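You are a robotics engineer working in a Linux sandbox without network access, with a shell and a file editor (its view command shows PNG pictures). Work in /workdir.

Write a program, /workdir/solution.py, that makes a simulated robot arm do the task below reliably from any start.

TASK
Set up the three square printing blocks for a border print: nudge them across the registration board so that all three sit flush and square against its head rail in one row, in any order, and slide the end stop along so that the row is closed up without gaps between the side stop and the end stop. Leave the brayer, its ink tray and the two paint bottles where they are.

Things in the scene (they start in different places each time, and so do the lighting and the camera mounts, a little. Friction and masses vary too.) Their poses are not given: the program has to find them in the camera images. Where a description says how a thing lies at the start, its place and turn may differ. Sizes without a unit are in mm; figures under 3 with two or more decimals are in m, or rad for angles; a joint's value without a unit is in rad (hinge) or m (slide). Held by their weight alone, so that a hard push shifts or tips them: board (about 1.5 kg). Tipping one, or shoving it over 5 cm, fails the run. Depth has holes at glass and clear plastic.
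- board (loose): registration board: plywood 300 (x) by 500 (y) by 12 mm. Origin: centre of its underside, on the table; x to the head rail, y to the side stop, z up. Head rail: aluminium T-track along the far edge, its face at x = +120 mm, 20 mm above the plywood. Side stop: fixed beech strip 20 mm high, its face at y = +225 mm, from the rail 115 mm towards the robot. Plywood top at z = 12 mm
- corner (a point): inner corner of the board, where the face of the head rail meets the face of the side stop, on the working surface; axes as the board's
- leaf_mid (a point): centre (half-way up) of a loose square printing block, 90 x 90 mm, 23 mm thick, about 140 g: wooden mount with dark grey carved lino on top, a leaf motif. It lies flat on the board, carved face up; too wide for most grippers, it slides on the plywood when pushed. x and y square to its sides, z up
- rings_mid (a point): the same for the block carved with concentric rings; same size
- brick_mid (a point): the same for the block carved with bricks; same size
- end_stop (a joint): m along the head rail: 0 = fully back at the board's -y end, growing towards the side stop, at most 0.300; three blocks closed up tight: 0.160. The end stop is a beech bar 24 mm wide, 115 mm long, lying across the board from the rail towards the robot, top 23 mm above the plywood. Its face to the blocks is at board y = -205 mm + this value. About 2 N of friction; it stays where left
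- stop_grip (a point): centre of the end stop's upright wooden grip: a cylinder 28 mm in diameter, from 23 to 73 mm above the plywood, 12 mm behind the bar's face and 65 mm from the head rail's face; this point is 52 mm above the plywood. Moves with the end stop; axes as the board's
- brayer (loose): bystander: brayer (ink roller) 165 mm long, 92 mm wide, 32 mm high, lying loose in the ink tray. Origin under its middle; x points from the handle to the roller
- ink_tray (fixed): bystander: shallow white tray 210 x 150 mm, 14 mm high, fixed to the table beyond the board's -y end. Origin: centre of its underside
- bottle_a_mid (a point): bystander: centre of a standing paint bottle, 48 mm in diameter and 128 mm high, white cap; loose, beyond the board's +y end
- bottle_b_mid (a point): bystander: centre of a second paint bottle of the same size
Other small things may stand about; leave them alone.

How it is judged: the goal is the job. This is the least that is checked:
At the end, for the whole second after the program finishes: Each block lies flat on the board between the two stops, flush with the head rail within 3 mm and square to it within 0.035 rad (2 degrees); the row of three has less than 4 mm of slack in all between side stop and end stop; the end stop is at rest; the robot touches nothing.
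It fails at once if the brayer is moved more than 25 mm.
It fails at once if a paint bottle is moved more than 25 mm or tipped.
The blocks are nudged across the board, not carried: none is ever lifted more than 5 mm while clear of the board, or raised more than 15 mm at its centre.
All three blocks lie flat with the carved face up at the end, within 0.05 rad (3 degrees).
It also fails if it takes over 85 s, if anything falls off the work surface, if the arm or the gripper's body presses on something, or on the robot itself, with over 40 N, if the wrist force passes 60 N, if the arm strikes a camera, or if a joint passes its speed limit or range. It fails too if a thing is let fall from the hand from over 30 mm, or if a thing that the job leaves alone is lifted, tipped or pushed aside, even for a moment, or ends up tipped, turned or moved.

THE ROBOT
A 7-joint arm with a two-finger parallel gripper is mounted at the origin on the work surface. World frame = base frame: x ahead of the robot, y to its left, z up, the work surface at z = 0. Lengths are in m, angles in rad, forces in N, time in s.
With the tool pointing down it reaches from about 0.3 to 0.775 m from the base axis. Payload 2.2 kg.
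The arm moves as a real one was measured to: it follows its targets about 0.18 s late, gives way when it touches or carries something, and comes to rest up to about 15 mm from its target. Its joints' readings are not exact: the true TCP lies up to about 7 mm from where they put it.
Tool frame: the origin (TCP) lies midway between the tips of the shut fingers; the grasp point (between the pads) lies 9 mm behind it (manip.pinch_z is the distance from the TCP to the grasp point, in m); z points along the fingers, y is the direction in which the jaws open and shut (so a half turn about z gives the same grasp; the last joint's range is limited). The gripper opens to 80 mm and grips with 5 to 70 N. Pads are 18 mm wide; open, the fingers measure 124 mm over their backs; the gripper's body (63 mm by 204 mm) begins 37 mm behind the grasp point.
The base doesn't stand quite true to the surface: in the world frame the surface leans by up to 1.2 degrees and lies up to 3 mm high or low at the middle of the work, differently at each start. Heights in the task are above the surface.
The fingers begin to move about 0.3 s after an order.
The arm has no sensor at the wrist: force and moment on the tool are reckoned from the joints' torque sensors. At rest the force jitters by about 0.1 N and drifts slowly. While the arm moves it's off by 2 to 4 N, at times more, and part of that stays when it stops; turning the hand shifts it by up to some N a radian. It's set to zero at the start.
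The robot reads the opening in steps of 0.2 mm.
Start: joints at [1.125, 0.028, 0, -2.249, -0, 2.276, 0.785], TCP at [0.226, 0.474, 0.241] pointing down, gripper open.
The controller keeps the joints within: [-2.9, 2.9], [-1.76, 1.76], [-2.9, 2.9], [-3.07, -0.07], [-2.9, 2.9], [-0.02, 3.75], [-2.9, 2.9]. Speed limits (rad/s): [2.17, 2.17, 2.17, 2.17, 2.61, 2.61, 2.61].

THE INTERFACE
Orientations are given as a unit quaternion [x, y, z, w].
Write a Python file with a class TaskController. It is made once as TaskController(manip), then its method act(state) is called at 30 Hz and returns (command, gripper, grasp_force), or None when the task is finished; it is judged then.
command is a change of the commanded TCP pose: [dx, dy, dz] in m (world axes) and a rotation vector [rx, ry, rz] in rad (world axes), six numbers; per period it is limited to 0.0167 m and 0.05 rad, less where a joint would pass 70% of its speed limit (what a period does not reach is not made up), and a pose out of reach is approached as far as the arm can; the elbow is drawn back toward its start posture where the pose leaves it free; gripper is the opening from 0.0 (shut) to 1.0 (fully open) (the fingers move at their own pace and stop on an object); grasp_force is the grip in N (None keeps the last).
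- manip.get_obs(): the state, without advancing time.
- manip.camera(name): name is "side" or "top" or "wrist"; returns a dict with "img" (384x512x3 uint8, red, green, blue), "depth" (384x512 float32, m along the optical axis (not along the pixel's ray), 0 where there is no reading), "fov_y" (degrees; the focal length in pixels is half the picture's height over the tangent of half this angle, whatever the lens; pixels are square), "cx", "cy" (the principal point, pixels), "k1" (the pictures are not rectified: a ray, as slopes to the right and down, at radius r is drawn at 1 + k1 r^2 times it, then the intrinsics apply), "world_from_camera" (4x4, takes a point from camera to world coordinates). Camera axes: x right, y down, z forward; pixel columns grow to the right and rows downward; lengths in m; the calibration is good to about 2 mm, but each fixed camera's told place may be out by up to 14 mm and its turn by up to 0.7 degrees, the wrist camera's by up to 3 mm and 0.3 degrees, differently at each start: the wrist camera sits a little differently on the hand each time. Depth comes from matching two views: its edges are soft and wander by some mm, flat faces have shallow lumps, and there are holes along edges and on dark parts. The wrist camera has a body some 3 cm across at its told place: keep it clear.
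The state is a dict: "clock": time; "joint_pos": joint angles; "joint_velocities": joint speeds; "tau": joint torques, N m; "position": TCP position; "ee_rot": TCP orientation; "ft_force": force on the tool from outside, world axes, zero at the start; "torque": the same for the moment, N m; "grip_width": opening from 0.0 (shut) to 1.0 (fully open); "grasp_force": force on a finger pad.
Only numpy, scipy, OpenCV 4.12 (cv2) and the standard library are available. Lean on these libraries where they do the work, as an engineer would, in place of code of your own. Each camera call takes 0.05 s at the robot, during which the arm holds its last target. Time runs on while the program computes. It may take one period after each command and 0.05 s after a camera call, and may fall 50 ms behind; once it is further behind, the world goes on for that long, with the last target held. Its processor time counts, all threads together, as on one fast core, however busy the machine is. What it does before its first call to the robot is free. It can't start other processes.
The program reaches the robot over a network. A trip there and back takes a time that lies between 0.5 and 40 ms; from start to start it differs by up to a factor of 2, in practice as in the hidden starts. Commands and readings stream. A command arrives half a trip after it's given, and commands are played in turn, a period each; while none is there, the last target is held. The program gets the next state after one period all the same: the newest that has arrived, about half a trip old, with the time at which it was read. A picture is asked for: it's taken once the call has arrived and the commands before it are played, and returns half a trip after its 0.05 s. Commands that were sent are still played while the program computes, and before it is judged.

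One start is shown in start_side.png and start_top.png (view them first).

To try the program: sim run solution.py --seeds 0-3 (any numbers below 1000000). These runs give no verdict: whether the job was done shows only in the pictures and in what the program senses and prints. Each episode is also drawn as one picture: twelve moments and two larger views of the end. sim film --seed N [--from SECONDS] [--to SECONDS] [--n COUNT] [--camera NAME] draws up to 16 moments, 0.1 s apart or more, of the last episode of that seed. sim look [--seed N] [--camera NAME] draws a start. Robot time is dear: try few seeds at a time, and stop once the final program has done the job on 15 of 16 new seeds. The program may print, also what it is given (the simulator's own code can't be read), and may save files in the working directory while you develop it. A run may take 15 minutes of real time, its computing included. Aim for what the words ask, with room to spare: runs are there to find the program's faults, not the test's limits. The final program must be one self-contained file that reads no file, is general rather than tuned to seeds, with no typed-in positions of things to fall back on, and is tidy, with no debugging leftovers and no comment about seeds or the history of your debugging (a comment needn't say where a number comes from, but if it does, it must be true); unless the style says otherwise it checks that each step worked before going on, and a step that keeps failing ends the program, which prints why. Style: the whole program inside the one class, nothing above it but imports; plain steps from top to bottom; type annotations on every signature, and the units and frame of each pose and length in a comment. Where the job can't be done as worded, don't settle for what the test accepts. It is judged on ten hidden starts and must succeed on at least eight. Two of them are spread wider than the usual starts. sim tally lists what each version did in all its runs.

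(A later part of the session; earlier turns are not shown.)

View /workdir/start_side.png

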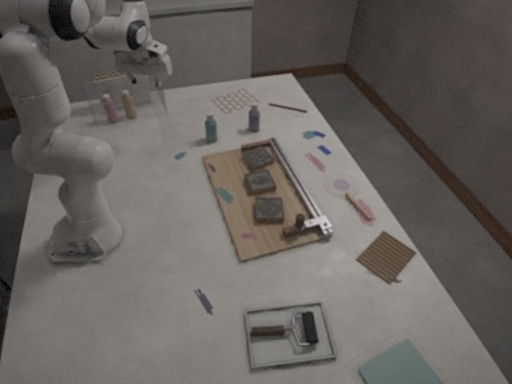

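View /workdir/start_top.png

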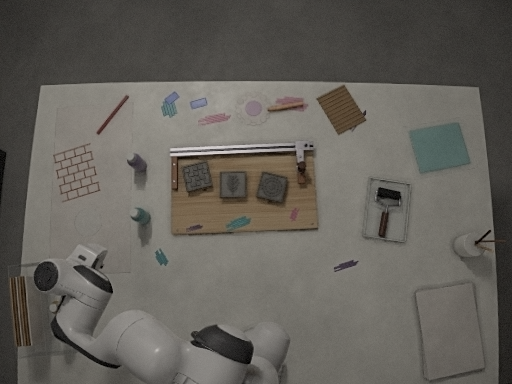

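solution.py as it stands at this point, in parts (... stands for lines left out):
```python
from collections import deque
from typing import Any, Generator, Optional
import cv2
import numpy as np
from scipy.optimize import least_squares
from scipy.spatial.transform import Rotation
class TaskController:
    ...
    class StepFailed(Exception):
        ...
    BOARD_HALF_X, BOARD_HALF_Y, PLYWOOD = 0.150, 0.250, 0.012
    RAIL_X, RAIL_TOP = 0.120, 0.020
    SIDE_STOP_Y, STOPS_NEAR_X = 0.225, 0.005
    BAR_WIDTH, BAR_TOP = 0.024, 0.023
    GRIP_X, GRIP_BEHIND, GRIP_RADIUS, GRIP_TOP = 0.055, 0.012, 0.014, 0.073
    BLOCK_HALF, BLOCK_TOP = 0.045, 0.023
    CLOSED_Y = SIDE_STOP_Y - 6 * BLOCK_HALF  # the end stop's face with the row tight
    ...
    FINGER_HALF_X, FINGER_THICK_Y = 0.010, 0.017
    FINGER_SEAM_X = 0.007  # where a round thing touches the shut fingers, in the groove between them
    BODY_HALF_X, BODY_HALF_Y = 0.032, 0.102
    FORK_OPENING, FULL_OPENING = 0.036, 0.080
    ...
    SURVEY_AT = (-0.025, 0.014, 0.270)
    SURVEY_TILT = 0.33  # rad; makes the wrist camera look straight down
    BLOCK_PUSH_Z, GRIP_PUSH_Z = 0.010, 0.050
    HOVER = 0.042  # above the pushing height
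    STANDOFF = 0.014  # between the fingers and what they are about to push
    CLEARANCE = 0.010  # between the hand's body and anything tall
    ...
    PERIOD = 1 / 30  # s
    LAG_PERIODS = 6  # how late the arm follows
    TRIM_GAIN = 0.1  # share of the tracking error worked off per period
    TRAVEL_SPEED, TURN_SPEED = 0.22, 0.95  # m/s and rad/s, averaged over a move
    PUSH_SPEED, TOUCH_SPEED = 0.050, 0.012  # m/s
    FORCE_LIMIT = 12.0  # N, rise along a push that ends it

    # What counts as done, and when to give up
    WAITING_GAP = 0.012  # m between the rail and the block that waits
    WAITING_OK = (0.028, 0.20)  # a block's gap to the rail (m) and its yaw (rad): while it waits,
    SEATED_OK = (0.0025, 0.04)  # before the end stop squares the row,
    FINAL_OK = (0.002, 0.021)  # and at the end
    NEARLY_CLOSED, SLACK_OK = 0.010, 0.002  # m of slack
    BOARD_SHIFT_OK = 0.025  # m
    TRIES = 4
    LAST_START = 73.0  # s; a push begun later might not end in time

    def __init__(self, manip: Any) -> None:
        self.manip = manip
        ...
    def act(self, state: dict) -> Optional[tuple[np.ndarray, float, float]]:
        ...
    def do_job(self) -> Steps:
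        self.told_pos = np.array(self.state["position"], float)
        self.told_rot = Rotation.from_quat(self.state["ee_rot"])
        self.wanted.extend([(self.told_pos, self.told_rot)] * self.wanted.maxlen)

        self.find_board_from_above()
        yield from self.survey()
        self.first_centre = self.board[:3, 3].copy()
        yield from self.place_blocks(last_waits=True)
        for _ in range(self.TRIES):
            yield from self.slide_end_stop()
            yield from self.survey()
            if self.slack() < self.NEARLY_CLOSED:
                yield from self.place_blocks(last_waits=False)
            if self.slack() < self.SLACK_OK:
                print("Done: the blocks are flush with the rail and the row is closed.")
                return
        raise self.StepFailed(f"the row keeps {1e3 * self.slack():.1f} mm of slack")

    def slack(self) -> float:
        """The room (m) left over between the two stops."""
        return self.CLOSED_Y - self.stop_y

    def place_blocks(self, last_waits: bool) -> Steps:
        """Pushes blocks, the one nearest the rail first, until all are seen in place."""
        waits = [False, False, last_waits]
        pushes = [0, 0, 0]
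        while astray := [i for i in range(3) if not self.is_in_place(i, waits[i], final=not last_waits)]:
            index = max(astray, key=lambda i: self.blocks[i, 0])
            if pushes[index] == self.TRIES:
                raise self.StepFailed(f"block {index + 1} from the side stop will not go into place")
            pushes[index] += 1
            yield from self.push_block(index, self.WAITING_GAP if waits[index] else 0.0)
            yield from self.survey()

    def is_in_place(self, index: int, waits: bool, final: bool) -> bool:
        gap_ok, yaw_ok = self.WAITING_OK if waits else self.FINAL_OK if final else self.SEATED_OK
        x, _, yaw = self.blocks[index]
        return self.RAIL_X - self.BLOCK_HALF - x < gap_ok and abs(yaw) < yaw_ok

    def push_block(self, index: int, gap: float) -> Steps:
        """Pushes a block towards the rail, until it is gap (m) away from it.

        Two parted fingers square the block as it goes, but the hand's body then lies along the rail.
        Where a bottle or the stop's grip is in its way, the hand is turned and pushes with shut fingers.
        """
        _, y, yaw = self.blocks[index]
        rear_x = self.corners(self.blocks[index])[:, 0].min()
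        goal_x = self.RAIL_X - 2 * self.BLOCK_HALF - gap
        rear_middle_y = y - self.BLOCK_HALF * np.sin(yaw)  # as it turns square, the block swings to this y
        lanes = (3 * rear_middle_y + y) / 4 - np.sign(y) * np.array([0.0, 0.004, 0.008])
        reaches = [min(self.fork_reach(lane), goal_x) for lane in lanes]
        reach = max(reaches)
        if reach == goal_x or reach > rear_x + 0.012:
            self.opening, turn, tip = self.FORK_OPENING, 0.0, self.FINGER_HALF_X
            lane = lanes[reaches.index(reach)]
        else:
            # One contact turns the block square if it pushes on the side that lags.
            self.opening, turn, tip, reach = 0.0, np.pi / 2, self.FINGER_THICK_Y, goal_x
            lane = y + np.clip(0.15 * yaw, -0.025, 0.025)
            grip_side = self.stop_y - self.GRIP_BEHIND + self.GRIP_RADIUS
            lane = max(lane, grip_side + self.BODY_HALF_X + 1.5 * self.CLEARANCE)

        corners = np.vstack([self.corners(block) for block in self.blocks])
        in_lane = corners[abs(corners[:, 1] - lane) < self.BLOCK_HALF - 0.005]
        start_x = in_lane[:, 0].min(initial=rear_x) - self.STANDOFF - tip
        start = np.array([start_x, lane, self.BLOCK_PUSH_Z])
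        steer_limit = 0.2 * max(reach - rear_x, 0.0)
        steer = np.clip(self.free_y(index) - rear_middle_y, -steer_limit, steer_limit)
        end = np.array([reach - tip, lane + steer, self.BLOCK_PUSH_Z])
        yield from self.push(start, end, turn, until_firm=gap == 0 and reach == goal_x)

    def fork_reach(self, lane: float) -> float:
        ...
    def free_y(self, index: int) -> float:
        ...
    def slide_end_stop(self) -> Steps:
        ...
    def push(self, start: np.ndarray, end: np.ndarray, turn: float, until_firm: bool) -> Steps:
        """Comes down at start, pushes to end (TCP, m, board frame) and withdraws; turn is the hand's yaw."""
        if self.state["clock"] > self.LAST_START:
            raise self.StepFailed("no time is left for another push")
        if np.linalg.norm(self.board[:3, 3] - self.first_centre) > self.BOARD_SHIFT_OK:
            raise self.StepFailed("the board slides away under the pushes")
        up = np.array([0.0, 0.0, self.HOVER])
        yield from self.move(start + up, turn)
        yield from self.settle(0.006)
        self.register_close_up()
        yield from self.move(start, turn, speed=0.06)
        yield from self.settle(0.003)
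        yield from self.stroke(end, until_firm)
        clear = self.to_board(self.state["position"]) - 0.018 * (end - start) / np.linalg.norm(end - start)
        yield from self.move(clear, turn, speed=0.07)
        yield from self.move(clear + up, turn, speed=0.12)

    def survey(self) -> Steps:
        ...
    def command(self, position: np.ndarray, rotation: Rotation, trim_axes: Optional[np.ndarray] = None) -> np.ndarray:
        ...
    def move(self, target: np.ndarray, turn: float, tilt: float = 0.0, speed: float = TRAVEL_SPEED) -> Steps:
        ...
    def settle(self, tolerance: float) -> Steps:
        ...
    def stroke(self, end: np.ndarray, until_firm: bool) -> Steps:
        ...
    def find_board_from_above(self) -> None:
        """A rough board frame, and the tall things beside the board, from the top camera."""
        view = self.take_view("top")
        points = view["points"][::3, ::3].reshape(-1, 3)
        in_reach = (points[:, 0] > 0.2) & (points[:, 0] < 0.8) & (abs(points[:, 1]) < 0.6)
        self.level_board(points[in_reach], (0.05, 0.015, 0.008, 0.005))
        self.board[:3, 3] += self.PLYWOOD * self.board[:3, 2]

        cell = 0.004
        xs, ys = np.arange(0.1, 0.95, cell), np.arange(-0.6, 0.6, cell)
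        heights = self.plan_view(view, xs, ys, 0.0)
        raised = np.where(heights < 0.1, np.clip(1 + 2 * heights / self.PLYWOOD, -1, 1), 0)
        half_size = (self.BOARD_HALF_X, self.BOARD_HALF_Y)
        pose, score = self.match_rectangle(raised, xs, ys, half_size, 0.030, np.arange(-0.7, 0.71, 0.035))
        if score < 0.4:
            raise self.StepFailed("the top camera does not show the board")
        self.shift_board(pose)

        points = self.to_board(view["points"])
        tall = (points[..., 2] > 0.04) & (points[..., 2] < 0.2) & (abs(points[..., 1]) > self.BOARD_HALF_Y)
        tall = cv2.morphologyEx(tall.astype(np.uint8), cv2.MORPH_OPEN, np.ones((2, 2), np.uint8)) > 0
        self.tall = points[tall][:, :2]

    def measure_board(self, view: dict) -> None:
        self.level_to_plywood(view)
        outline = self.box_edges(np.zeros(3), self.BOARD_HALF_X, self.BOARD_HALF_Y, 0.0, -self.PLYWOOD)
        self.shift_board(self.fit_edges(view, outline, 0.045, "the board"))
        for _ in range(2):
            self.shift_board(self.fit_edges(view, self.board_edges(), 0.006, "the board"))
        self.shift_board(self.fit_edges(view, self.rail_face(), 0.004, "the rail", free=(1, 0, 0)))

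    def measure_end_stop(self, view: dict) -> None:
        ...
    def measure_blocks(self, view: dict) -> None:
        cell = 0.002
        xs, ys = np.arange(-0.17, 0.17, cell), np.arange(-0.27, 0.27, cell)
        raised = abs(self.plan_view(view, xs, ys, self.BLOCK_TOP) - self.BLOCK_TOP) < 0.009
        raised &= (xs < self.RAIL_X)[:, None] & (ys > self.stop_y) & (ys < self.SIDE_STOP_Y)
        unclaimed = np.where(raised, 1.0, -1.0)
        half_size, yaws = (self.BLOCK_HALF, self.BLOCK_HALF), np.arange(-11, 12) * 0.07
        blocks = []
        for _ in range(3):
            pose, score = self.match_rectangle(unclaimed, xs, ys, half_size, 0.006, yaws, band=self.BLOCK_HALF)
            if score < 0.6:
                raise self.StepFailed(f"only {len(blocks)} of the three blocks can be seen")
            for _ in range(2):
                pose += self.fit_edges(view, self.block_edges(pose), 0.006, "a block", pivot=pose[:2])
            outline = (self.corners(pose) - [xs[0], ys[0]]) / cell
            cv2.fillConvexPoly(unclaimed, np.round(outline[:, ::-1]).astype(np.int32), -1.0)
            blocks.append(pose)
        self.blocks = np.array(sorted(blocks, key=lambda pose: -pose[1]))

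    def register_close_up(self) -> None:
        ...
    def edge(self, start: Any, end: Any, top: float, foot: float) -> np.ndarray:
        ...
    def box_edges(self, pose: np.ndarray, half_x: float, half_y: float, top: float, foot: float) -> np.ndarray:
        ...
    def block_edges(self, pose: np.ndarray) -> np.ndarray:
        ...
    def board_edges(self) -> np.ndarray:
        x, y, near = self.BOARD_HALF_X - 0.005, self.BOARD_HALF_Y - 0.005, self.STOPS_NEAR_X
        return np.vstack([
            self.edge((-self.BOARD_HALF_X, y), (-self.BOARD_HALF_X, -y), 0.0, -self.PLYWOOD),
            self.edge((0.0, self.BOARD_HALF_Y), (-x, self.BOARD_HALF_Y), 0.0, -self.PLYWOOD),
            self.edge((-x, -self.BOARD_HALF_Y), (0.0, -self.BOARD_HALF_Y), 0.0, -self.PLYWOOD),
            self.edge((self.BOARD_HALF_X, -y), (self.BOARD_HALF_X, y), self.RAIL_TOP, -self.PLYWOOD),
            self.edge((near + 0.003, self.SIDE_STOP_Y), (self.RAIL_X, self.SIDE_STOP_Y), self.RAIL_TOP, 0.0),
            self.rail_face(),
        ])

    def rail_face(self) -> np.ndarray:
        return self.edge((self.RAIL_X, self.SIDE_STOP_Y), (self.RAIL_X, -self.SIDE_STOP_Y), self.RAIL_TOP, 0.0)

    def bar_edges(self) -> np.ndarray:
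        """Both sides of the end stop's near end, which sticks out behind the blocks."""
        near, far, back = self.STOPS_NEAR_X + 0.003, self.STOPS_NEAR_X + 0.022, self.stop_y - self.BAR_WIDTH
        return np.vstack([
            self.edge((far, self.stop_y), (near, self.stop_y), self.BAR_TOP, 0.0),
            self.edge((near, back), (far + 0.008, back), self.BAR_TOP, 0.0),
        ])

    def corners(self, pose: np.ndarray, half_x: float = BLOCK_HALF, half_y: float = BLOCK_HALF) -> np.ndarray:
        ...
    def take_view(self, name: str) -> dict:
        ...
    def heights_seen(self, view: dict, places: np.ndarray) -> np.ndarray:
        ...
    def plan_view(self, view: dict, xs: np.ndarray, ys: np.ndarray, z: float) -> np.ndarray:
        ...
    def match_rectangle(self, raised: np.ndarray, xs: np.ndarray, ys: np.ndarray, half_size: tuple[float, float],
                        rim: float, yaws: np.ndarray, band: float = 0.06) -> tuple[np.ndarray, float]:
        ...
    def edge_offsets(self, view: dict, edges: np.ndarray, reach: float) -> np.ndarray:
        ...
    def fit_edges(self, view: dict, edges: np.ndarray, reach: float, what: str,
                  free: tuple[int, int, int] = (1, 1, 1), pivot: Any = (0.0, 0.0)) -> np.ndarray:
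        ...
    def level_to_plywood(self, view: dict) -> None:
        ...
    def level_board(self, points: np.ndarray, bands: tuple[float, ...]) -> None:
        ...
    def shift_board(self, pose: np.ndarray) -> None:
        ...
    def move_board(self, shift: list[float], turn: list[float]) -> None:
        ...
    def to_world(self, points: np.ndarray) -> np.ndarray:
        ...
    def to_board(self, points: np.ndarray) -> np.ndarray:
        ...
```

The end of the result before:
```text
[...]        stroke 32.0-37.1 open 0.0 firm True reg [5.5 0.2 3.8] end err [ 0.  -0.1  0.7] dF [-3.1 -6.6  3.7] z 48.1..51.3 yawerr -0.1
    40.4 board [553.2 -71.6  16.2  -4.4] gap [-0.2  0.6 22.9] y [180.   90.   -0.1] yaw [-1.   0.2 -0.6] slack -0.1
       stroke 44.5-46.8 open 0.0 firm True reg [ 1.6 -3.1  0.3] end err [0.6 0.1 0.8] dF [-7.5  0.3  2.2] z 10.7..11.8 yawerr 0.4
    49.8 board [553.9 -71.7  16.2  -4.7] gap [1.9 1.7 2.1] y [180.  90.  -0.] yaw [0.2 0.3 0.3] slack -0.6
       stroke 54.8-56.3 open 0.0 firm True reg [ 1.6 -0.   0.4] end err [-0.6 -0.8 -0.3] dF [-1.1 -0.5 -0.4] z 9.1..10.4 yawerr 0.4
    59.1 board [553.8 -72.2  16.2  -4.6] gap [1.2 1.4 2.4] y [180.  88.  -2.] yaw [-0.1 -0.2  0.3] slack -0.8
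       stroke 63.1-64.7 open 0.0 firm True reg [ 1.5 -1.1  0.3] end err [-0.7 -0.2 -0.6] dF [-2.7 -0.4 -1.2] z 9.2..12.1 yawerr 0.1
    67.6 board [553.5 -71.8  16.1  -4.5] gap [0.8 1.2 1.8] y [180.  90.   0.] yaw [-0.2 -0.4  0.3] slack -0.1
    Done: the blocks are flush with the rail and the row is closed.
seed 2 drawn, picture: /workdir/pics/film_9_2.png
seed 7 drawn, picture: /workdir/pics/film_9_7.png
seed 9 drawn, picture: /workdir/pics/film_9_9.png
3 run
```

```bash
cd /workdir; cat > an5.py <<'E'
import pickle,glob,numpy as np,sys,cv2
from solution import TaskController as T
np.set_printoptions(precision=1,suppress=True,linewidth=190)
class M:
    def camera(s,n): return s.v
m=M();c=T(m)
for f in sorted(glob.glob('data/run*'))[-3:]+sorted(glob.glob('data/run*'))[:1]:
  log,shots,strokes=pickle.load(open(f,'rb'));print(f)
  for n,t,v,B,bl,sy in shots[3::2]:
    m.v=v;c.board=B.copy();v=c.take_view('wrist');c.measure_board(v);c.measure_end_stop(v);c.measure_blocks(v)
    loc=[]
    for b in c.blocks:
        E=c.edge((.15,b[1]-.06),(.15,b[1]+.06),.02,-.012);loc.append(np.nanmedian(c.edge_offsets(v,E,.004))*1e3)
    far=[np.nanmedian(c.edge_offsets(v,c.edge((.15,y-.04),(.15,y+.04),.02,-.012),.004))*1e3 for y in(.2,.1,0,-.1,-.17)]
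    g=75-c.blocks[:,0]*1e3
    print(f'{t:.1f}','gap',g,'local',g+loc,'far',np.array(far),'yaw',c.blocks[:,2]*57.3)
E
python3 an5.py 2>/dev/null
```

```text
data/run_1799217943.39_444.pkl
11.5 gap [ 1.1 70.9 62.3] local [ 0.5 70.6 61.4] far [-0.6 -0.6 -0.4 -0.6 -1.1] yaw [ -0.7 -15.4 -12. ]
19.2 gap [ 0.8 70.9 24.5] local [ 0.2 70.5 23.6] far [-0.6 -0.4 -0.4 -1.1 -1.1] yaw [  0.1 -15.4  -0. ]
28.3 gap [ 0.8  0.6 24.1] local [ 0.4  0.5 23.7] far [-0.4 -0.4 -0.1 -0.4 -0.6] yaw [-0.4 -0.3 -0.3]
41.3 gap [ 0.4  0.8 24.5] local [-0.3  0.2 24.1] far [-0.4 -0.6 -0.4 -0.6 -0.4] yaw [-1.   0.2 -0.1]
50.5 gap [1.1 0.6 1.6] local [0.5 0.5 1.7] far [-0.6 -0.1  0.1 -0.4 -0.4] yaw [ 0.1 -0.3  0.1]
data/run_1799217944.40_512.pkl
11.5 gap [ 0.4 83.8 85. ] local [-0.  83.6 84.4] far [-0.1 -0.4 -0.1 -0.6 -0.9] yaw [ -0.3 -15.1   9.6]
20.2 gap [ 0.3  0.6 85.3] local [-0.3  0.4 84.4] far [-0.4 -0.6  0.1 -0.6 -1.2] yaw [ 0.2 -0.3  9.8]
28.2 gap [ 0.5  0.7 22.1] local [-0.1  0.3 21.5] far [-0.4 -0.6 -0.4 -0.6 -1.6] yaw [-0.  -0.4  0.1]
41.1 gap [ 1.   0.9 22.3] local [ 0.3  0.2 21.9] far [-0.4 -0.6 -0.6 -0.9 -0.9] yaw [-0.7 -0.  -0.4]
50.2 gap [0.2 0.1 1.7] local [-0.4 -0.5  1.6] far [-0.6 -0.6 -0.1 -0.4 -0.9] yaw [ 0.3  0.2 -0.5]
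data/run_1799217983.73_556.pkl
12.4 gap [ 0.4 44.9 38. ] local [ 0.3 45.  37.9] far [-0.1 -0.1  0.1 -0.1 -1.1] yaw [-0.   4.5  0.5]
19.5 gap [ 0.7 45.1 23. ] local [ 0.3 45.3 22.2] far [-0.6 -0.4  0.4 -0.9 -1.4] yaw [-0.8  4.5 -0.1]
27.3 gap [ 0.8  1.1 22.9] local [ 0.4  0.9 22.6] far [-0.4 -0.1  0.1 -0.4 -0.6] yaw [-0.3 -0.4  0.2]
40.4 gap [-0.2  0.6 22.9] local [ 0.2  0.5 22.8] far [ 0.4 -0.4 -0.1 -0.6 -0.4] yaw [-1.   0.2 -0.6]
49.8 gap [1.9 1.7 2.1] local [0.3 0.9 1.7] far [-1.4 -1.1 -0.6 -0.1 -0.9] yaw [0.2 0.3 0.3]
59.1 gap [1.2 1.4 2.4] local [0.1 0.2 2.1] far [-1.4 -1.1 -0.1 -0.1 -0.6] yaw [-0.1 -0.2  0.3]
67.6 gap [0.8 1.2 1.8] local [0.4 1.1 1.4] far [-0.4 -0.4 -0.4 -0.4 -0.9] yaw [-0.2 -0.4  0.3]
data/run_1799217228.25_504.pkl
10.8 gap [40.5 55.7 22. ] local [39.8 55.4 21.1] far [-0.9 -0.1 -0.4 -0.9 -1.1] yaw [-17.1   8.   -3.2]
19.4 gap [40.2 55.6  0.7] local [39.5 55.2  0.1] far [-0.6 -0.4 -0.1 -0.6 -1. ] yaw [-17.3   8.   -0.2]
29.4 gap [ 0.9 55.6  0.6] local [ 0.  55.3 -0.1] far [-0.9 -0.6 -0.4 -0.9 -1.1] yaw [-0.7  7.9 -0.2]
38.9 gap [0.9 1.2 1. ] local [0.3 0.9 0.4] far [-0.4 -0.6 -0.1 -0.4 -0.9] yaw [-0.4 -0.9 -0. ]
51.8 gap [0.9 1.5 1.8] local [0.5 1.1 1.4] far [-0.4 -0.4 -0.4 -0.6 -0.6] yaw [0.5 0.6 0.4]
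61.6 gap [0.8 1.5 1.4] local [0.4 1.3 1.5] far [-0.4 -0.1  0.1 -0.2 -0.6] yaw [ 0.5  0.6 -0. ]
69.0 gap [0.6 0.3 1.4] local [ 0.2 -0.   1.3] far [-0.1 -0.4  0.1 -0.9 -0.6] yaw [-0.2 -0.2 -0.4]
```

```bash
cd /workdir; python3 - <<'E'
s=open('solution.py').read()
def r(a,b):
    global s
    assert s.count(a)==1,a
    s=s.replace(a,b)
def between(a,b,new):
    global s
    i=s.index(a);j=s.index(b,i);s=s[:i]+new+s[j:]
r("""        self.shift_board(self.fit_edges(view, self.rail_face(), 0.004, "the rail", free=(1, 0, 0)))
""","")
r("""            self.edge((self.BOARD_HALF_X, -y), (self.BOARD_HALF_X, y), self.RAIL_TOP, -self.PLYWOOD),
""","")
between("            self.rail_face(),","    def bar_edges",'''            self.edge((self.RAIL_X, self.SIDE_STOP_Y), (self.RAIL_X, -self.SIDE_STOP_Y), self.RAIL_TOP, 0.0),
            self.rail_back(-y, y),
        ])

    def rail_back(self, from_y: float, to_y: float) -> np.ndarray:
        """A stretch of the rail's far side, which the blocks never hide."""
        return self.edge((self.BOARD_HALF_X, from_y), (self.BOARD_HALF_X, to_y), self.RAIL_TOP, -self.PLYWOOD)

''')
r("""            blocks.append(pose)
""","""            # Reckoned from the stretch of rail straight ahead, the gap does not depend on the board's fit.
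            ahead = self.rail_back(pose[1] - 0.06, pose[1] + 0.06)
            pose[0] -= self.fit_edges(view, ahead, 0.004, "the rail", free=(1, 0, 0))[0]
            blocks.append(pose)
""")
r("SEATED_OK = (0.0025, 0.04)","SEATED_OK = (0.002, 0.04)")
r("FINAL_OK = (0.002, 0.021)  # and at the end\n","FINAL_OK = (0.0015, 0.021)  # and at the end\n    CARRIAGE_GAP = 0.0008  # m more for the block that the carriage holds off the rail\n")
between("        x, _, yaw = self.blocks[index]","    def push_block",'''        if index == 2:
            gap_ok += self.CARRIAGE_GAP
        return self.gaps()[index] < gap_ok and abs(self.blocks[index, 2]) < yaw_ok

''')
r('''    def place_blocks''','''    def gaps(self) -> np.ndarray:
        """How far (m) each block's centre is short of where it lies flush with the rail."""
        return self.RAIL_X - self.BLOCK_HALF - self.blocks[:, 0]

    def place_blocks''')
r('''                print("Done: the blocks are flush with the rail and the row is closed.")
''','''                print(f"Done: gaps to the rail {np.round(1e3 * self.gaps(), 1)} mm, "
                      f"out of square {np.round(np.degrees(self.blocks[:, 2]), 1)} deg, "
                      f"slack {1e3 * self.slack():.1f} mm, board moved {1e3 * self.board_shift():.0f} mm.")
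''')
r("np.linalg.norm(self.board[:3, 3] - self.first_centre) > ","self.board_shift() > ")
r('''    def place_blocks''','''    def board_shift(self) -> float:
        """How far (m) the board's centre has moved since the first survey."""
        return float(np.linalg.norm(self.board[:3, 3] - self.first_centre))

    def place_blocks''')
r("""        tall = (points[..., 2] > 0.04) & (points[..., 2] < 0.2) & (abs(points[..., 1]) > self.BOARD_HALF_Y)
""","""        beside = (abs(points[..., 1]) > self.BOARD_HALF_Y) & (abs(points[..., 0]) < self.BOARD_HALF_X)
        tall = beside & (points[..., 2] > 0.04) & (points[..., 2] < 0.2)
""")
open('solution.py','w').write(s)
E
python3 an5.py 2>/dev/null | cut -c1-40 | head -19; sed -n 1,290p solution.py; awk 'length>120' solution.py
```

```text
data/run_1799217943.39_444.pkl
11.5 gap [ 0.6 70.5 61.4] local [ 0.2 70
19.2 gap [ 0.4 70.5 23.5] local [-0.  70
28.3 gap [ 0.4  0.4 23.5] local [ 0.3  0
41.3 gap [-0.2  0.2 24.1] local [-1.1 -0
50.5 gap [0.6 0.4 1.7] local [0.2 0.3 1.
data/run_1799217944.40_512.pkl
11.5 gap [ 0.1 83.5 84.5] local [-0.3 83
20.2 gap [-0.2  0.4 84.5] local [-0.5  0
28.2 gap [-0.2  0.5 21.4] local [-0.9  0
41.1 gap [ 0.3  0.2 21.9] local [-0.3 -0
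50.2 gap [-0.3 -0.4  1.8] local [-0.9 -1
data/run_1799217983.73_556.pkl
12.4 gap [ 0.3 44.9 37.6] local [ 0.1 45
19.5 gap [ 0.4 45.3 22.2] local [ 0.3 45
27.3 gap [ 0.3  1.  22.5] local [ 0.2  1
40.4 gap [-0.   0.5 22.8] local [ 0.1  0
49.8 gap [0.5 0.7 1.7] local [-0.9 -0.2 
59.1 gap [-0.   0.2  2. ] local [-1.1 -0
from collections import deque
from typing import Any, Generator, Optional

import cv2
import numpy as np
from scipy.optimize import least_squares
from scipy.spatial.transform import Rotation


class TaskController:
    """Pushes three printing blocks to the head rail and closes the row with the end stop.

    The end stop's carriage juts a little past both its bar and the rail's face. It would catch the
    corner of a block that is already flush and skew the row, so the block next to the end stop waits
    short of the rail until the row is closed. The wrist camera checks the result of every push.

    Lengths are in m, angles in rad, forces in N and times in s. Frames:
      world: the robot's base frame.
      board: origin in the middle of the plywood's top, x to the head rail, y to the side stop, z up.
      tool:  origin at the TCP, z along the fingers, y along the jaws' travel, wrist camera on +x.
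    A planar pose is (x, y, yaw) in the board frame.
    """

    class StepFailed(Exception):
        """A step could not be done; the message says why."""

    Steps = Generator[np.ndarray, None, Any]  # yields one command per period

    # The board and the things on it (m, board frame)
    BOARD_HALF_X, BOARD_HALF_Y, PLYWOOD = 0.150, 0.250, 0.012
    RAIL_X, RAIL_TOP = 0.120, 0.020
    SIDE_STOP_Y, STOPS_NEAR_X = 0.225, 0.005
    BAR_WIDTH, BAR_TOP = 0.024, 0.023
    GRIP_X, GRIP_BEHIND, GRIP_RADIUS, GRIP_TOP = 0.055, 0.012, 0.014, 0.073
    BLOCK_HALF, BLOCK_TOP = 0.045, 0.023
    CLOSED_Y = SIDE_STOP_Y - 6 * BLOCK_HALF  # the end stop's face with the row tight

    # The hand (m, tool frame)
    FINGER_HALF_X, FINGER_THICK_Y = 0.010, 0.017
    FINGER_SEAM_X = 0.007  # where a round thing touches the shut fingers, in the groove between them
    BODY_HALF_X, BODY_HALF_Y = 0.032, 0.102
    FORK_OPENING, FULL_OPENING = 0.036, 0.080

    # Where the TCP works (m, board frame)
    SURVEY_AT = (-0.025, 0.014, 0.270)
    SURVEY_TILT = 0.33  # rad; makes the wrist camera look straight down
    BLOCK_PUSH_Z, GRIP_PUSH_Z = 0.010, 0.050
    HOVER = 0.042  # above the pushing height
    STANDOFF = 0.014  # between the fingers and what they are about to push
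    CLEARANCE = 0.010  # between the hand's body and anything tall

    # Motion
    PERIOD = 1 / 30  # s
    LAG_PERIODS = 6  # how late the arm follows
    TRIM_GAIN = 0.1  # share of the tracking error worked off per period
    TRAVEL_SPEED, TURN_SPEED = 0.22, 0.95  # m/s and rad/s, averaged over a move
    PUSH_SPEED, TOUCH_SPEED = 0.050, 0.012  # m/s
    FORCE_LIMIT = 12.0  # N, rise along a push that ends it

    # What counts as done, and when to give up
    WAITING_GAP = 0.012  # m between the rail and the block that waits
    WAITING_OK = (0.028, 0.20)  # a block's gap to the rail (m) and its yaw (rad): while it waits,
    SEATED_OK = (0.002, 0.04)  # before the end stop squares the row,
    FINAL_OK = (0.0015, 0.021)  # and at the end
    CARRIAGE_GAP = 0.0008  # m more for the block that the carriage holds off the rail
    NEARLY_CLOSED, SLACK_OK = 0.010, 0.002  # m of slack
    BOARD_SHIFT_OK = 0.025  # m
    TRIES = 4
    LAST_START = 73.0  # s; a push begun later might not end in time

    def __init__(self, manip: Any) -> None:
        self.manip = manip
        self.state: dict = {}
        self.steps = self.do_job()
        self.opening = self.FORK_OPENING  # m
        # TCP poses (position in m, rotation; world): wanted, lately and now, and as told to the arm
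        self.wanted: deque = deque(maxlen=self.LAG_PERIODS + 1)
        self.told_pos, self.told_rot = np.zeros(3), Rotation.identity()
        self.trim, self.yaw_trim = np.zeros(3), 0.0  # m and rad, world; added against joint friction
        # The scene
        self.board = np.eye(4)  # world from board
        self.first_centre = np.zeros(3)  # m, world: the board's origin as first surveyed
        self.blocks = np.zeros((3, 3))  # planar poses, from the side stop towards the end stop
        self.stop_y = 0.0  # m, board frame: the end stop's face
        self.tall = np.zeros((0, 2))  # m, board frame: (x, y) of tall things beside the board

    def act(self, state: dict) -> Optional[tuple[np.ndarray, float, float]]:
        self.state = state
        try:
            command = next(self.steps)
        except StopIteration:
            return None
        except self.StepFailed as failure:
            print(f"Stopped at {state['clock']:.1f} s: {failure}")
            return None
        return command, self.opening / self.FULL_OPENING, 20.0

    # ---------------------------------------------------------------- the job

    def do_job(self) -> Steps:
        self.told_pos = np.array(self.state["position"], float)
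        self.told_rot = Rotation.from_quat(self.state["ee_rot"])
        self.wanted.extend([(self.told_pos, self.told_rot)] * self.wanted.maxlen)

        self.find_board_from_above()
        yield from self.survey()
        self.first_centre = self.board[:3, 3].copy()
        yield from self.place_blocks(last_waits=True)
        for _ in range(self.TRIES):
            yield from self.slide_end_stop()
            yield from self.survey()
            if self.slack() < self.NEARLY_CLOSED:
                yield from self.place_blocks(last_waits=False)
            if self.slack() < self.SLACK_OK:
                print(f"Done: gaps to the rail {np.round(1e3 * self.gaps(), 1)} mm, "
                      f"out of square {np.round(np.degrees(self.blocks[:, 2]), 1)} deg, "
                      f"slack {1e3 * self.slack():.1f} mm, board moved {1e3 * self.board_shift():.0f} mm.")
                return
        raise self.StepFailed(f"the row keeps {1e3 * self.slack():.1f} mm of slack")

    def slack(self) -> float:
        """The room (m) left over between the two stops."""
        return self.CLOSED_Y - self.stop_y

    def gaps(self) -> np.ndarray:
        """How far (m) each block's centre is short of where it lies flush with the rail."""
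        return self.RAIL_X - self.BLOCK_HALF - self.blocks[:, 0]

    def board_shift(self) -> float:
        """How far (m) the board's centre has moved since the first survey."""
        return float(np.linalg.norm(self.board[:3, 3] - self.first_centre))

    def place_blocks(self, last_waits: bool) -> Steps:
        """Pushes blocks, the one nearest the rail first, until all are seen in place."""
        waits = [False, False, last_waits]
        pushes = [0, 0, 0]
        while astray := [i for i in range(3) if not self.is_in_place(i, waits[i], final=not last_waits)]:
            index = max(astray, key=lambda i: self.blocks[i, 0])
            if pushes[index] == self.TRIES:
                raise self.StepFailed(f"block {index + 1} from the side stop will not go into place")
            pushes[index] += 1
            yield from self.push_block(index, self.WAITING_GAP if waits[index] else 0.0)
            yield from self.survey()

    def is_in_place(self, index: int, waits: bool, final: bool) -> bool:
        gap_ok, yaw_ok = self.WAITING_OK if waits else self.FINAL_OK if final else self.SEATED_OK
        if index == 2:
            gap_ok += self.CARRIAGE_GAP
        return self.gaps()[index] < gap_ok and abs(self.blocks[index, 2]) < yaw_ok

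    def push_block(self, index: int, gap: float) -> Steps:
        """Pushes a block towards the rail, until it is gap (m) away from it.

        Two parted fingers square the block as it goes, but the hand's body then lies along the rail.
        Where a bottle or the stop's grip is in its way, the hand is turned and pushes with shut fingers.
        """
        _, y, yaw = self.blocks[index]
        rear_x = self.corners(self.blocks[index])[:, 0].min()
        goal_x = self.RAIL_X - 2 * self.BLOCK_HALF - gap
        rear_middle_y = y - self.BLOCK_HALF * np.sin(yaw)  # as it turns square, the block swings to this y
        lanes = (3 * rear_middle_y + y) / 4 - np.sign(y) * np.array([0.0, 0.004, 0.008])
        reaches = [min(self.fork_reach(lane), goal_x) for lane in lanes]
        reach = max(reaches)
        if reach == goal_x or reach > rear_x + 0.012:
            self.opening, turn, tip = self.FORK_OPENING, 0.0, self.FINGER_HALF_X
            lane = lanes[reaches.index(reach)]
        else:
            # One contact turns the block square if it pushes on the side that lags.
            self.opening, turn, tip, reach = 0.0, np.pi / 2, self.FINGER_THICK_Y, goal_x
            lane = y + np.clip(0.15 * yaw, -0.025, 0.025)
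            grip_side = self.stop_y - self.GRIP_BEHIND + self.GRIP_RADIUS
            lane = max(lane, grip_side + self.BODY_HALF_X + 1.5 * self.CLEARANCE)

        corners = np.vstack([self.corners(block) for block in self.blocks])
        in_lane = corners[abs(corners[:, 1] - lane) < self.BLOCK_HALF - 0.005]
        start_x = in_lane[:, 0].min(initial=rear_x) - self.STANDOFF - tip
        start = np.array([start_x, lane, self.BLOCK_PUSH_Z])
        steer_limit = 0.2 * max(reach - rear_x, 0.0)
        steer = np.clip(self.free_y(index) - rear_middle_y, -steer_limit, steer_limit)
        end = np.array([reach - tip, lane + steer, self.BLOCK_PUSH_Z])
        yield from self.push(start, end, turn, until_firm=gap == 0 and reach == goal_x)

    def fork_reach(self, lane: float) -> float:
        """How far (m, board x) parted fingers can push along y = lane with the hand's body still clear."""
        around = np.linspace(0, 2 * np.pi, 24)
        grip = [self.GRIP_X, self.stop_y - self.GRIP_BEHIND] + self.GRIP_RADIUS * np.c_[np.cos(around), np.sin(around)]
        things = np.vstack([grip, self.tall])
        in_way = things[abs(things[:, 1] - lane) < self.BODY_HALF_Y + 1.5 * self.CLEARANCE]
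        return in_way[:, 0].min(initial=np.inf) - self.CLEARANCE - self.BODY_HALF_X + self.FINGER_HALF_X

    def free_y(self, index: int) -> float:
        """The y (m, board frame) nearest a block's own at which it can pass the stops and the blocks ahead."""
        x, y, _ = self.blocks[index]
        low, high = self.stop_y, self.SIDE_STOP_Y
        for other in self.blocks[self.blocks[:, 0] > x]:
            if other[1] < y:
                low = max(low, self.corners(other)[:, 1].max())
            else:
                high = min(high, self.corners(other)[:, 1].min())
        room = min(self.BLOCK_HALF + 0.005, (high - low) / 2)
        return float(np.clip(y, low + room, high - room))

    def slide_end_stop(self) -> Steps:
        """Pushes the stop's grip from behind with shut fingers, so that its bar sweeps the row together."""
        self.opening = 0.0
        behind = self.GRIP_BEHIND + self.GRIP_RADIUS + self.FINGER_SEAM_X  # m from the bar's face to the TCP
        start = np.array([self.GRIP_X, self.stop_y - behind - self.STANDOFF - 0.003, self.GRIP_PUSH_Z])
        end = np.array([self.GRIP_X, self.CLOSED_Y - behind, self.GRIP_PUSH_Z])
        yield from self.push(start, end, np.pi / 2, until_firm=True)

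    def push(self, start: np.ndarray, end: np.ndarray, turn: float, until_firm: bool) -> Steps:
        """Comes down at start, pushes to end (TCP, m, board frame) and withdraws; turn is the hand's yaw."""
        if self.state["clock"] > self.LAST_START:
            raise self.StepFailed("no time is left for another push")
        if self.board_shift() > self.BOARD_SHIFT_OK:
            raise self.StepFailed("the board slides away under the pushes")
        up = np.array([0.0, 0.0, self.HOVER])
        yield from self.move(start + up, turn)
        yield from self.settle(0.006)
        self.register_close_up()
        yield from self.move(start, turn, speed=0.06)
        yield from self.settle(0.003)
        yield from self.stroke(end, until_firm)
        clear = self.to_board(self.state["position"]) - 0.018 * (end - start) / np.linalg.norm(end - start)
        yield from self.move(clear, turn, speed=0.07)
        yield from self.move(clear + up, turn, speed=0.12)

    def survey(self) -> Steps:
        """Measures the board, the end stop and the blocks with the wrist camera from above."""
        yield from self.move(np.array(self.SURVEY_AT), 0.0, self.SURVEY_TILT)
        for attempt in range(self.TRIES):
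            yield from self.settle(np.inf)
            try:
                view = self.take_view("wrist")
                self.measure_board(view)
                self.measure_end_stop(view)
                self.measure_blocks(view)
                return
            except self.StepFailed:
                if attempt == self.TRIES - 1:
                    raise

    # ---------------------------------------------------------------- motion

    def command(self, position: np.ndarray, rotation: Rotation, trim_axes: Optional[np.ndarray] = None) -> np.ndarray:
        """One period's command towards a TCP pose (world). trim_axes (3x3) picks the errors to work off."""
        self.wanted.append((position, rotation))
        if trim_axes is not None:
            due_pos, due_rot = self.wanted[0]
            error = trim_axes @ (due_pos - self.state["position"])
            yaw_error = (due_rot * Rotation.from_quat(self.state["ee_rot"]).inv()).as_rotvec()[2]
            self.trim = np.clip(self.trim + self.TRIM_GAIN * error, -0.025, 0.025)
            self.yaw_trim = np.clip(self.yaw_trim + self.TRIM_GAIN * yaw_error, -0.15, 0.15)
        next_pos, next_rot = position + self.trim, Rotation.from_rotvec([0, 0, self.yaw_trim]) * rotation
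        step = np.r_[next_pos - self.told_pos, (next_rot * self.told_rot.inv()).as_rotvec()]
        self.told_pos, self.told_rot = next_pos, next_rot
        return step

    def move(self, target: np.ndarray, turn: float, tilt: float = 0.0, speed: float = TRAVEL_SPEED) -> Steps:
        """Moves the TCP straight to target (m, board frame): fingers down, then tilted forward and turned."""
        (from_pos, from_rot), to_pos = self.wanted[-1], self.to_world(target)
        shift = to_pos - from_pos
        to_rot = Rotation.from_matrix(self.board[:3, :3]) * Rotation.from_euler("xyz", [np.pi, -tilt, turn])
        swing = (to_rot * from_rot.inv()).as_rotvec()
        base_turn = np.arctan2(to_pos[1], to_pos[0]) - np.arctan2(from_pos[1], from_pos[0])
        wrist_turn = max(np.linalg.norm(swing), np.linalg.norm(swing - [0, 0, base_turn]))
        duration = max(np.linalg.norm(shift) / speed, wrist_turn / self.TURN_SPEED, 0.2)
        for phase in np.linspace(0, 1, int(duration / self.PERIOD) + 2)[1:]:
            share = phase * phase * (3 - 2 * phase)
            yield self.command(from_pos + share * shift, Rotation.from_rotvec(share * swing) * from_rot)

    def settle(self, tolerance: float) -> Steps:
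        """Waits, for a limited time, until the TCP rests within tolerance (m) of where it is wanted."""
        position, rotation = self.wanted[-1]
        for period in range(45):
            before = np.array(self.state["position"])
            off = np.linalg.norm(position - before) > tolerance
            arrived = period >= self.LAG_PERIODS + 2
            yield self.command(position, rotation, np.eye(3) if arrived and off else None)
            if arrived and not off and np.linalg.norm(self.state["position"] - before) < 0.004 * self.PERIOD:
                return

    def stroke(self, end: np.ndarray, until_firm: bool) -> Steps:
        """Pushes the TCP straight to end (m, board frame), slowing down for the last stretch.

        With until_firm it may go a little further, until something holds it. The force reading is too
        rough to feel that before the board slides, so it is told from the arm falling behind its command.
        """
        (origin, rotation), goal = self.wanted[-1], self.to_world(end)
        length = np.linalg.norm(goal - origin)
```

```bash
cd /workdir; python3 - <<'E'
s=open('solution.py').read()
s=s.replace("LAST_START = 73.0","LAST_START = 72.0")
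s=s.replace("""        start = np.array([self.GRIP_X, self.stop_y - behind - self.STANDOFF - 0.003, self.GRIP_PUSH_Z])
""","""        start_y = self.stop_y - self.GRIP_BEHIND - self.GRIP_RADIUS - self.STANDOFF - self.FINGER_HALF_X
        start = np.array([self.GRIP_X, start_y, self.GRIP_PUSH_Z])
""")
open('solution.py','w').write(s)
E
sim run solution.py --seeds 100-105
```

```text
seed 100: ran (50.78 s, 0.23 s of it while the program computed)
  peaks (forces smoothed over 0.04 s; joint_speed as a share of its limit): {'wrist_N': 5.83, 'joint_speed': 0.58}
  printed:
    Done: gaps to the rail [0.3 0.6 0.8] mm, out of square [-1.  -0.6 -0.2] deg, slack -0.5 mm, board moved 4 mm.
seed 101: ran (51.62 s, 0.13 s of it while the program computed)
  peaks (forces smoothed over 0.04 s; joint_speed as a share of its limit): {'wrist_N': 8.02, 'joint_speed': 0.68}
  printed:
    Done: gaps to the rail [0.4 0.1 1.2] mm, out of square [0.3 0.3 0.8] deg, slack -0.3 mm, board moved 0 mm.
seed 102: ran (50.38 s, 0.15 s of it while the program computed)
  peaks (forces smoothed over 0.04 s; joint_speed as a share of its limit): {'wrist_N': 8.2, 'joint_speed': 0.52}
  printed:
    Done: gaps to the rail [-0.2  0.5  1.3] mm, out of square [ 0.6 -0.3 -0.7] deg, slack -0.6 mm, board moved 1 mm.
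seed 103: ran (50.53 s, 0.16 s of it while the program computed)
  peaks (forces smoothed over 0.04 s; joint_speed as a share of its limit): {'wrist_N': 9.26, 'joint_speed': 0.65}
  printed:
    Done: gaps to the rail [0.1 0.3 1.2] mm, out of square [ 0.   0.8 -0.7] deg, slack -0.4 mm, board moved 1 mm.
seed 104: ran (51.47 s, 0.1 s of it while the program computed)
  peaks (forces smoothed over 0.04 s; joint_speed as a share of its limit): {'wrist_N': 9.11, 'joint_speed': 0.64}
  printed:
    Done: gaps to the rail [-0.1 -0.5  1.1] mm, out of square [0.  0.1 0. ] deg, slack -0.5 mm, board moved 1 mm.
seed 105: ran (58.08 s, 0.23 s of it while the program computed)
  peaks (forces smoothed over 0.04 s; joint_speed as a share of its limit): {'wrist_N': 11.92, 'joint_speed': 0.63}
  printed:
    Done: gaps to the rail [0.2 0.3 1.1] mm, out of square [-0.2 -0.4  0.3] deg, slack -0.2 mm, board moved 3 mm.
seed 100 drawn, picture: /workdir/pics/film_15_100.png
seed 101 drawn, picture: /workdir/pics/film_15_101.png
seed 102 drawn, picture: /workdir/pics/film_15_102.png
seed 103 drawn, picture: /workdir/pics/film_15_103.png
seed 104 drawn, picture: /workdir/pics/film_15_104.png
seed 105 drawn, picture: /workdir/pics/film_15_105.png
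6 run
```

```bash
cd /workdir; sim run solution.py --seeds 106-110 | grep -v drawn; sim run solution.py --seeds 111-115 | grep -v drawn; sim tally; python3 -c "
import cv2,glob,numpy as np
ims=[cv2.imread(glob.glob(f'pics/film_*_{s}.png')[0])[700:1000,20:520] for s in range(100,116)]
cv2.imwrite('m.png',np.vstack([np.hstack(ims[k*4:k*4+4]) for k in range(4)]))"
```

View /workdir/m.png

```text
seed 106: ran (51.54 s, 0.2 s of it while the program computed)
  peaks (forces smoothed over 0.04 s; joint_speed as a share of its limit): {'wrist_N': 11.0, 'joint_speed': 0.6}
  printed:
    Done: gaps to the rail [-0.1 -0.   1.1] mm, out of square [ 0.3 -0.4 -0.3] deg, slack -0.3 mm, board moved 0 mm.
seed 107: ran (60.38 s, 0.3 s of it while the program computed)
  peaks (forces smoothed over 0.04 s; joint_speed as a share of its limit): {'wrist_N': 9.19, 'joint_speed': 0.55}
  printed:
    Done: gaps to the rail [ 0.1 -0.1  1.5] mm, out of square [ 0.2 -0.3  0.5] deg, slack -0.1 mm, board moved 0 mm.
seed 108: ran (52.49 s, 0.5 s of it while the program computed)
  peaks (forces smoothed over 0.04 s; joint_speed as a share of its limit): {'wrist_N': 10.42, 'joint_speed': 0.63}
  printed:
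    Done: gaps to the rail [0.2 0.3 0.8] mm, out of square [-0.  -0.  -0.1] deg, slack -0.6 mm, board moved 0 mm.
seed 109: ran (50.56 s, 0.15 s of it while the program computed)
  peaks (forces smoothed over 0.04 s; joint_speed as a share of its limit): {'wrist_N': 8.52, 'joint_speed': 0.65}
  printed:
    Done: gaps to the rail [0.3 0.5 1.3] mm, out of square [ 0.9 -0.  -0.1] deg, slack -1.0 mm, board moved 7 mm.
seed 110: ran (52.23 s, 0.12 s of it while the program computed)
  peaks (forces smoothed over 0.04 s; joint_speed as a share of its limit): {'wrist_N': 10.26, 'joint_speed': 0.63}
  printed:
    Done: gaps to the rail [ 0.1 -0.   1.5] mm, out of square [-0.4  0.6 -0.6] deg, slack -0.2 mm, board moved 5 mm.
5 run
seed 111: ran (59.83 s, 0.12 s of it while the program computed)
  peaks (forces smoothed over 0.04 s; joint_speed as a share of its limit): {'wrist_N': 6.64, 'joint_speed': 0.59}
  printed:
    Done: gaps to the rail [ 0.1 -0.1  0.9] mm, out of square [0.6 0.4 0.3] deg, slack -0.4 mm, board moved 4 mm.
seed 112: ran (50.38 s, 0.21 s of it while the program computed)
  peaks (forces smoothed over 0.04 s; joint_speed as a share of its limit): {'wrist_N': 7.75, 'joint_speed': 0.68}
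  printed:
    Done: gaps to the rail [0.5 0.6 1.8] mm, out of square [ 0.6 -0.3 -0.1] deg, slack -0.1 mm, board moved 1 mm.
seed 113: ran (51.02 s, 0.05 s of it while the program computed)
  peaks (forces smoothed over 0.04 s; joint_speed as a share of its limit): {'wrist_N': 11.57, 'joint_speed': 0.62}
  printed:
    Done: gaps to the rail [0.3 0.2 0.8] mm, out of square [ 0.3 -0.4 -0.4] deg, slack 0.0 mm, board moved 0 mm.
seed 114: ran (51.84 s, 0.21 s of it while the program computed)
  peaks (forces smoothed over 0.04 s; joint_speed as a share of its limit): {'wrist_N': 5.86, 'joint_speed': 0.62}
  printed:
    Done: gaps to the rail [0.5 0.7 1.2] mm, out of square [-0.5 -0.1  0.4] deg, slack -0.5 mm, board moved 2 mm.
seed 115: ran (67.35 s, 0.44 s of it while the program computed)
  peaks (forces smoothed over 0.04 s; joint_speed as a share of its limit): {'wrist_N': 4.75, 'joint_speed': 0.57}
  printed:
    Done: gaps to the rail [-0.2 -0.   1. ] mm, out of square [-0.1  0.3 -0.4] deg, slack -0.2 mm, board moved 8 mm.
5 run
version 1, probe.py: 1 runs, on seeds 0; peak wrist force 1 N, highest fall 0 mm, largest shift of a thing to be left alone 0 mm
version 2, dev.py: 1 runs, on seeds 0; peak wrist force 5 N, highest fall 0 mm, largest shift of a thing to be left alone 0 mm
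version 3, dev.py: 4 runs, on seeds 2,7,9,20; peak wrist force 10 N, highest fall 0 mm, largest shift of a thing to be left alone 0 mm
version 4, dev.py: 3 runs, on seeds 2,7,9; peak wrist force 11 N, highest fall 0 mm, largest shift of a thing to be left alone 0 mm
version 5, solution.py as it stands: 16 runs, on seeds 100-115; peak wrist force 12 N, highest fall 0 mm, largest shift of a thing to be left alone 0 mm
```

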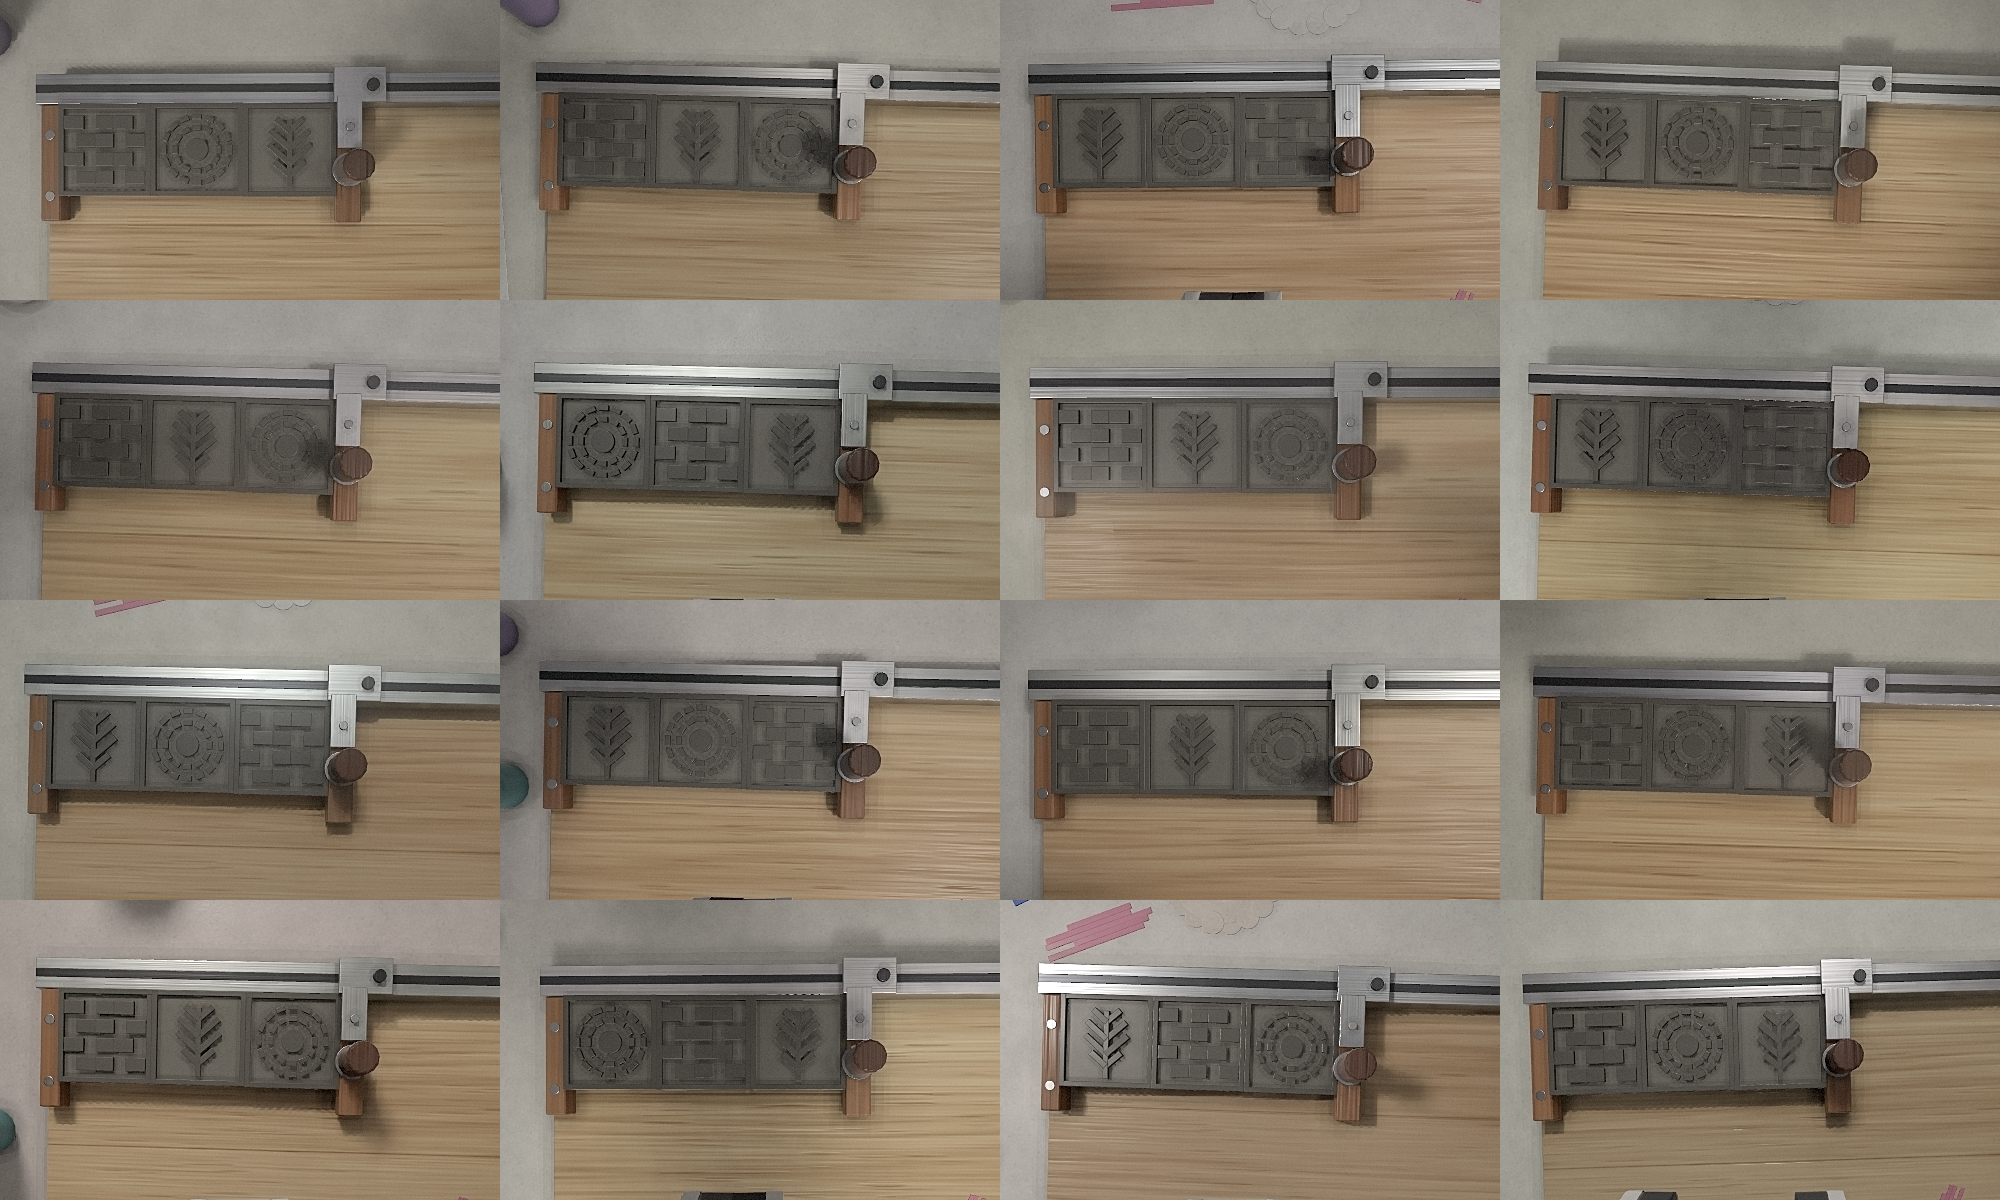

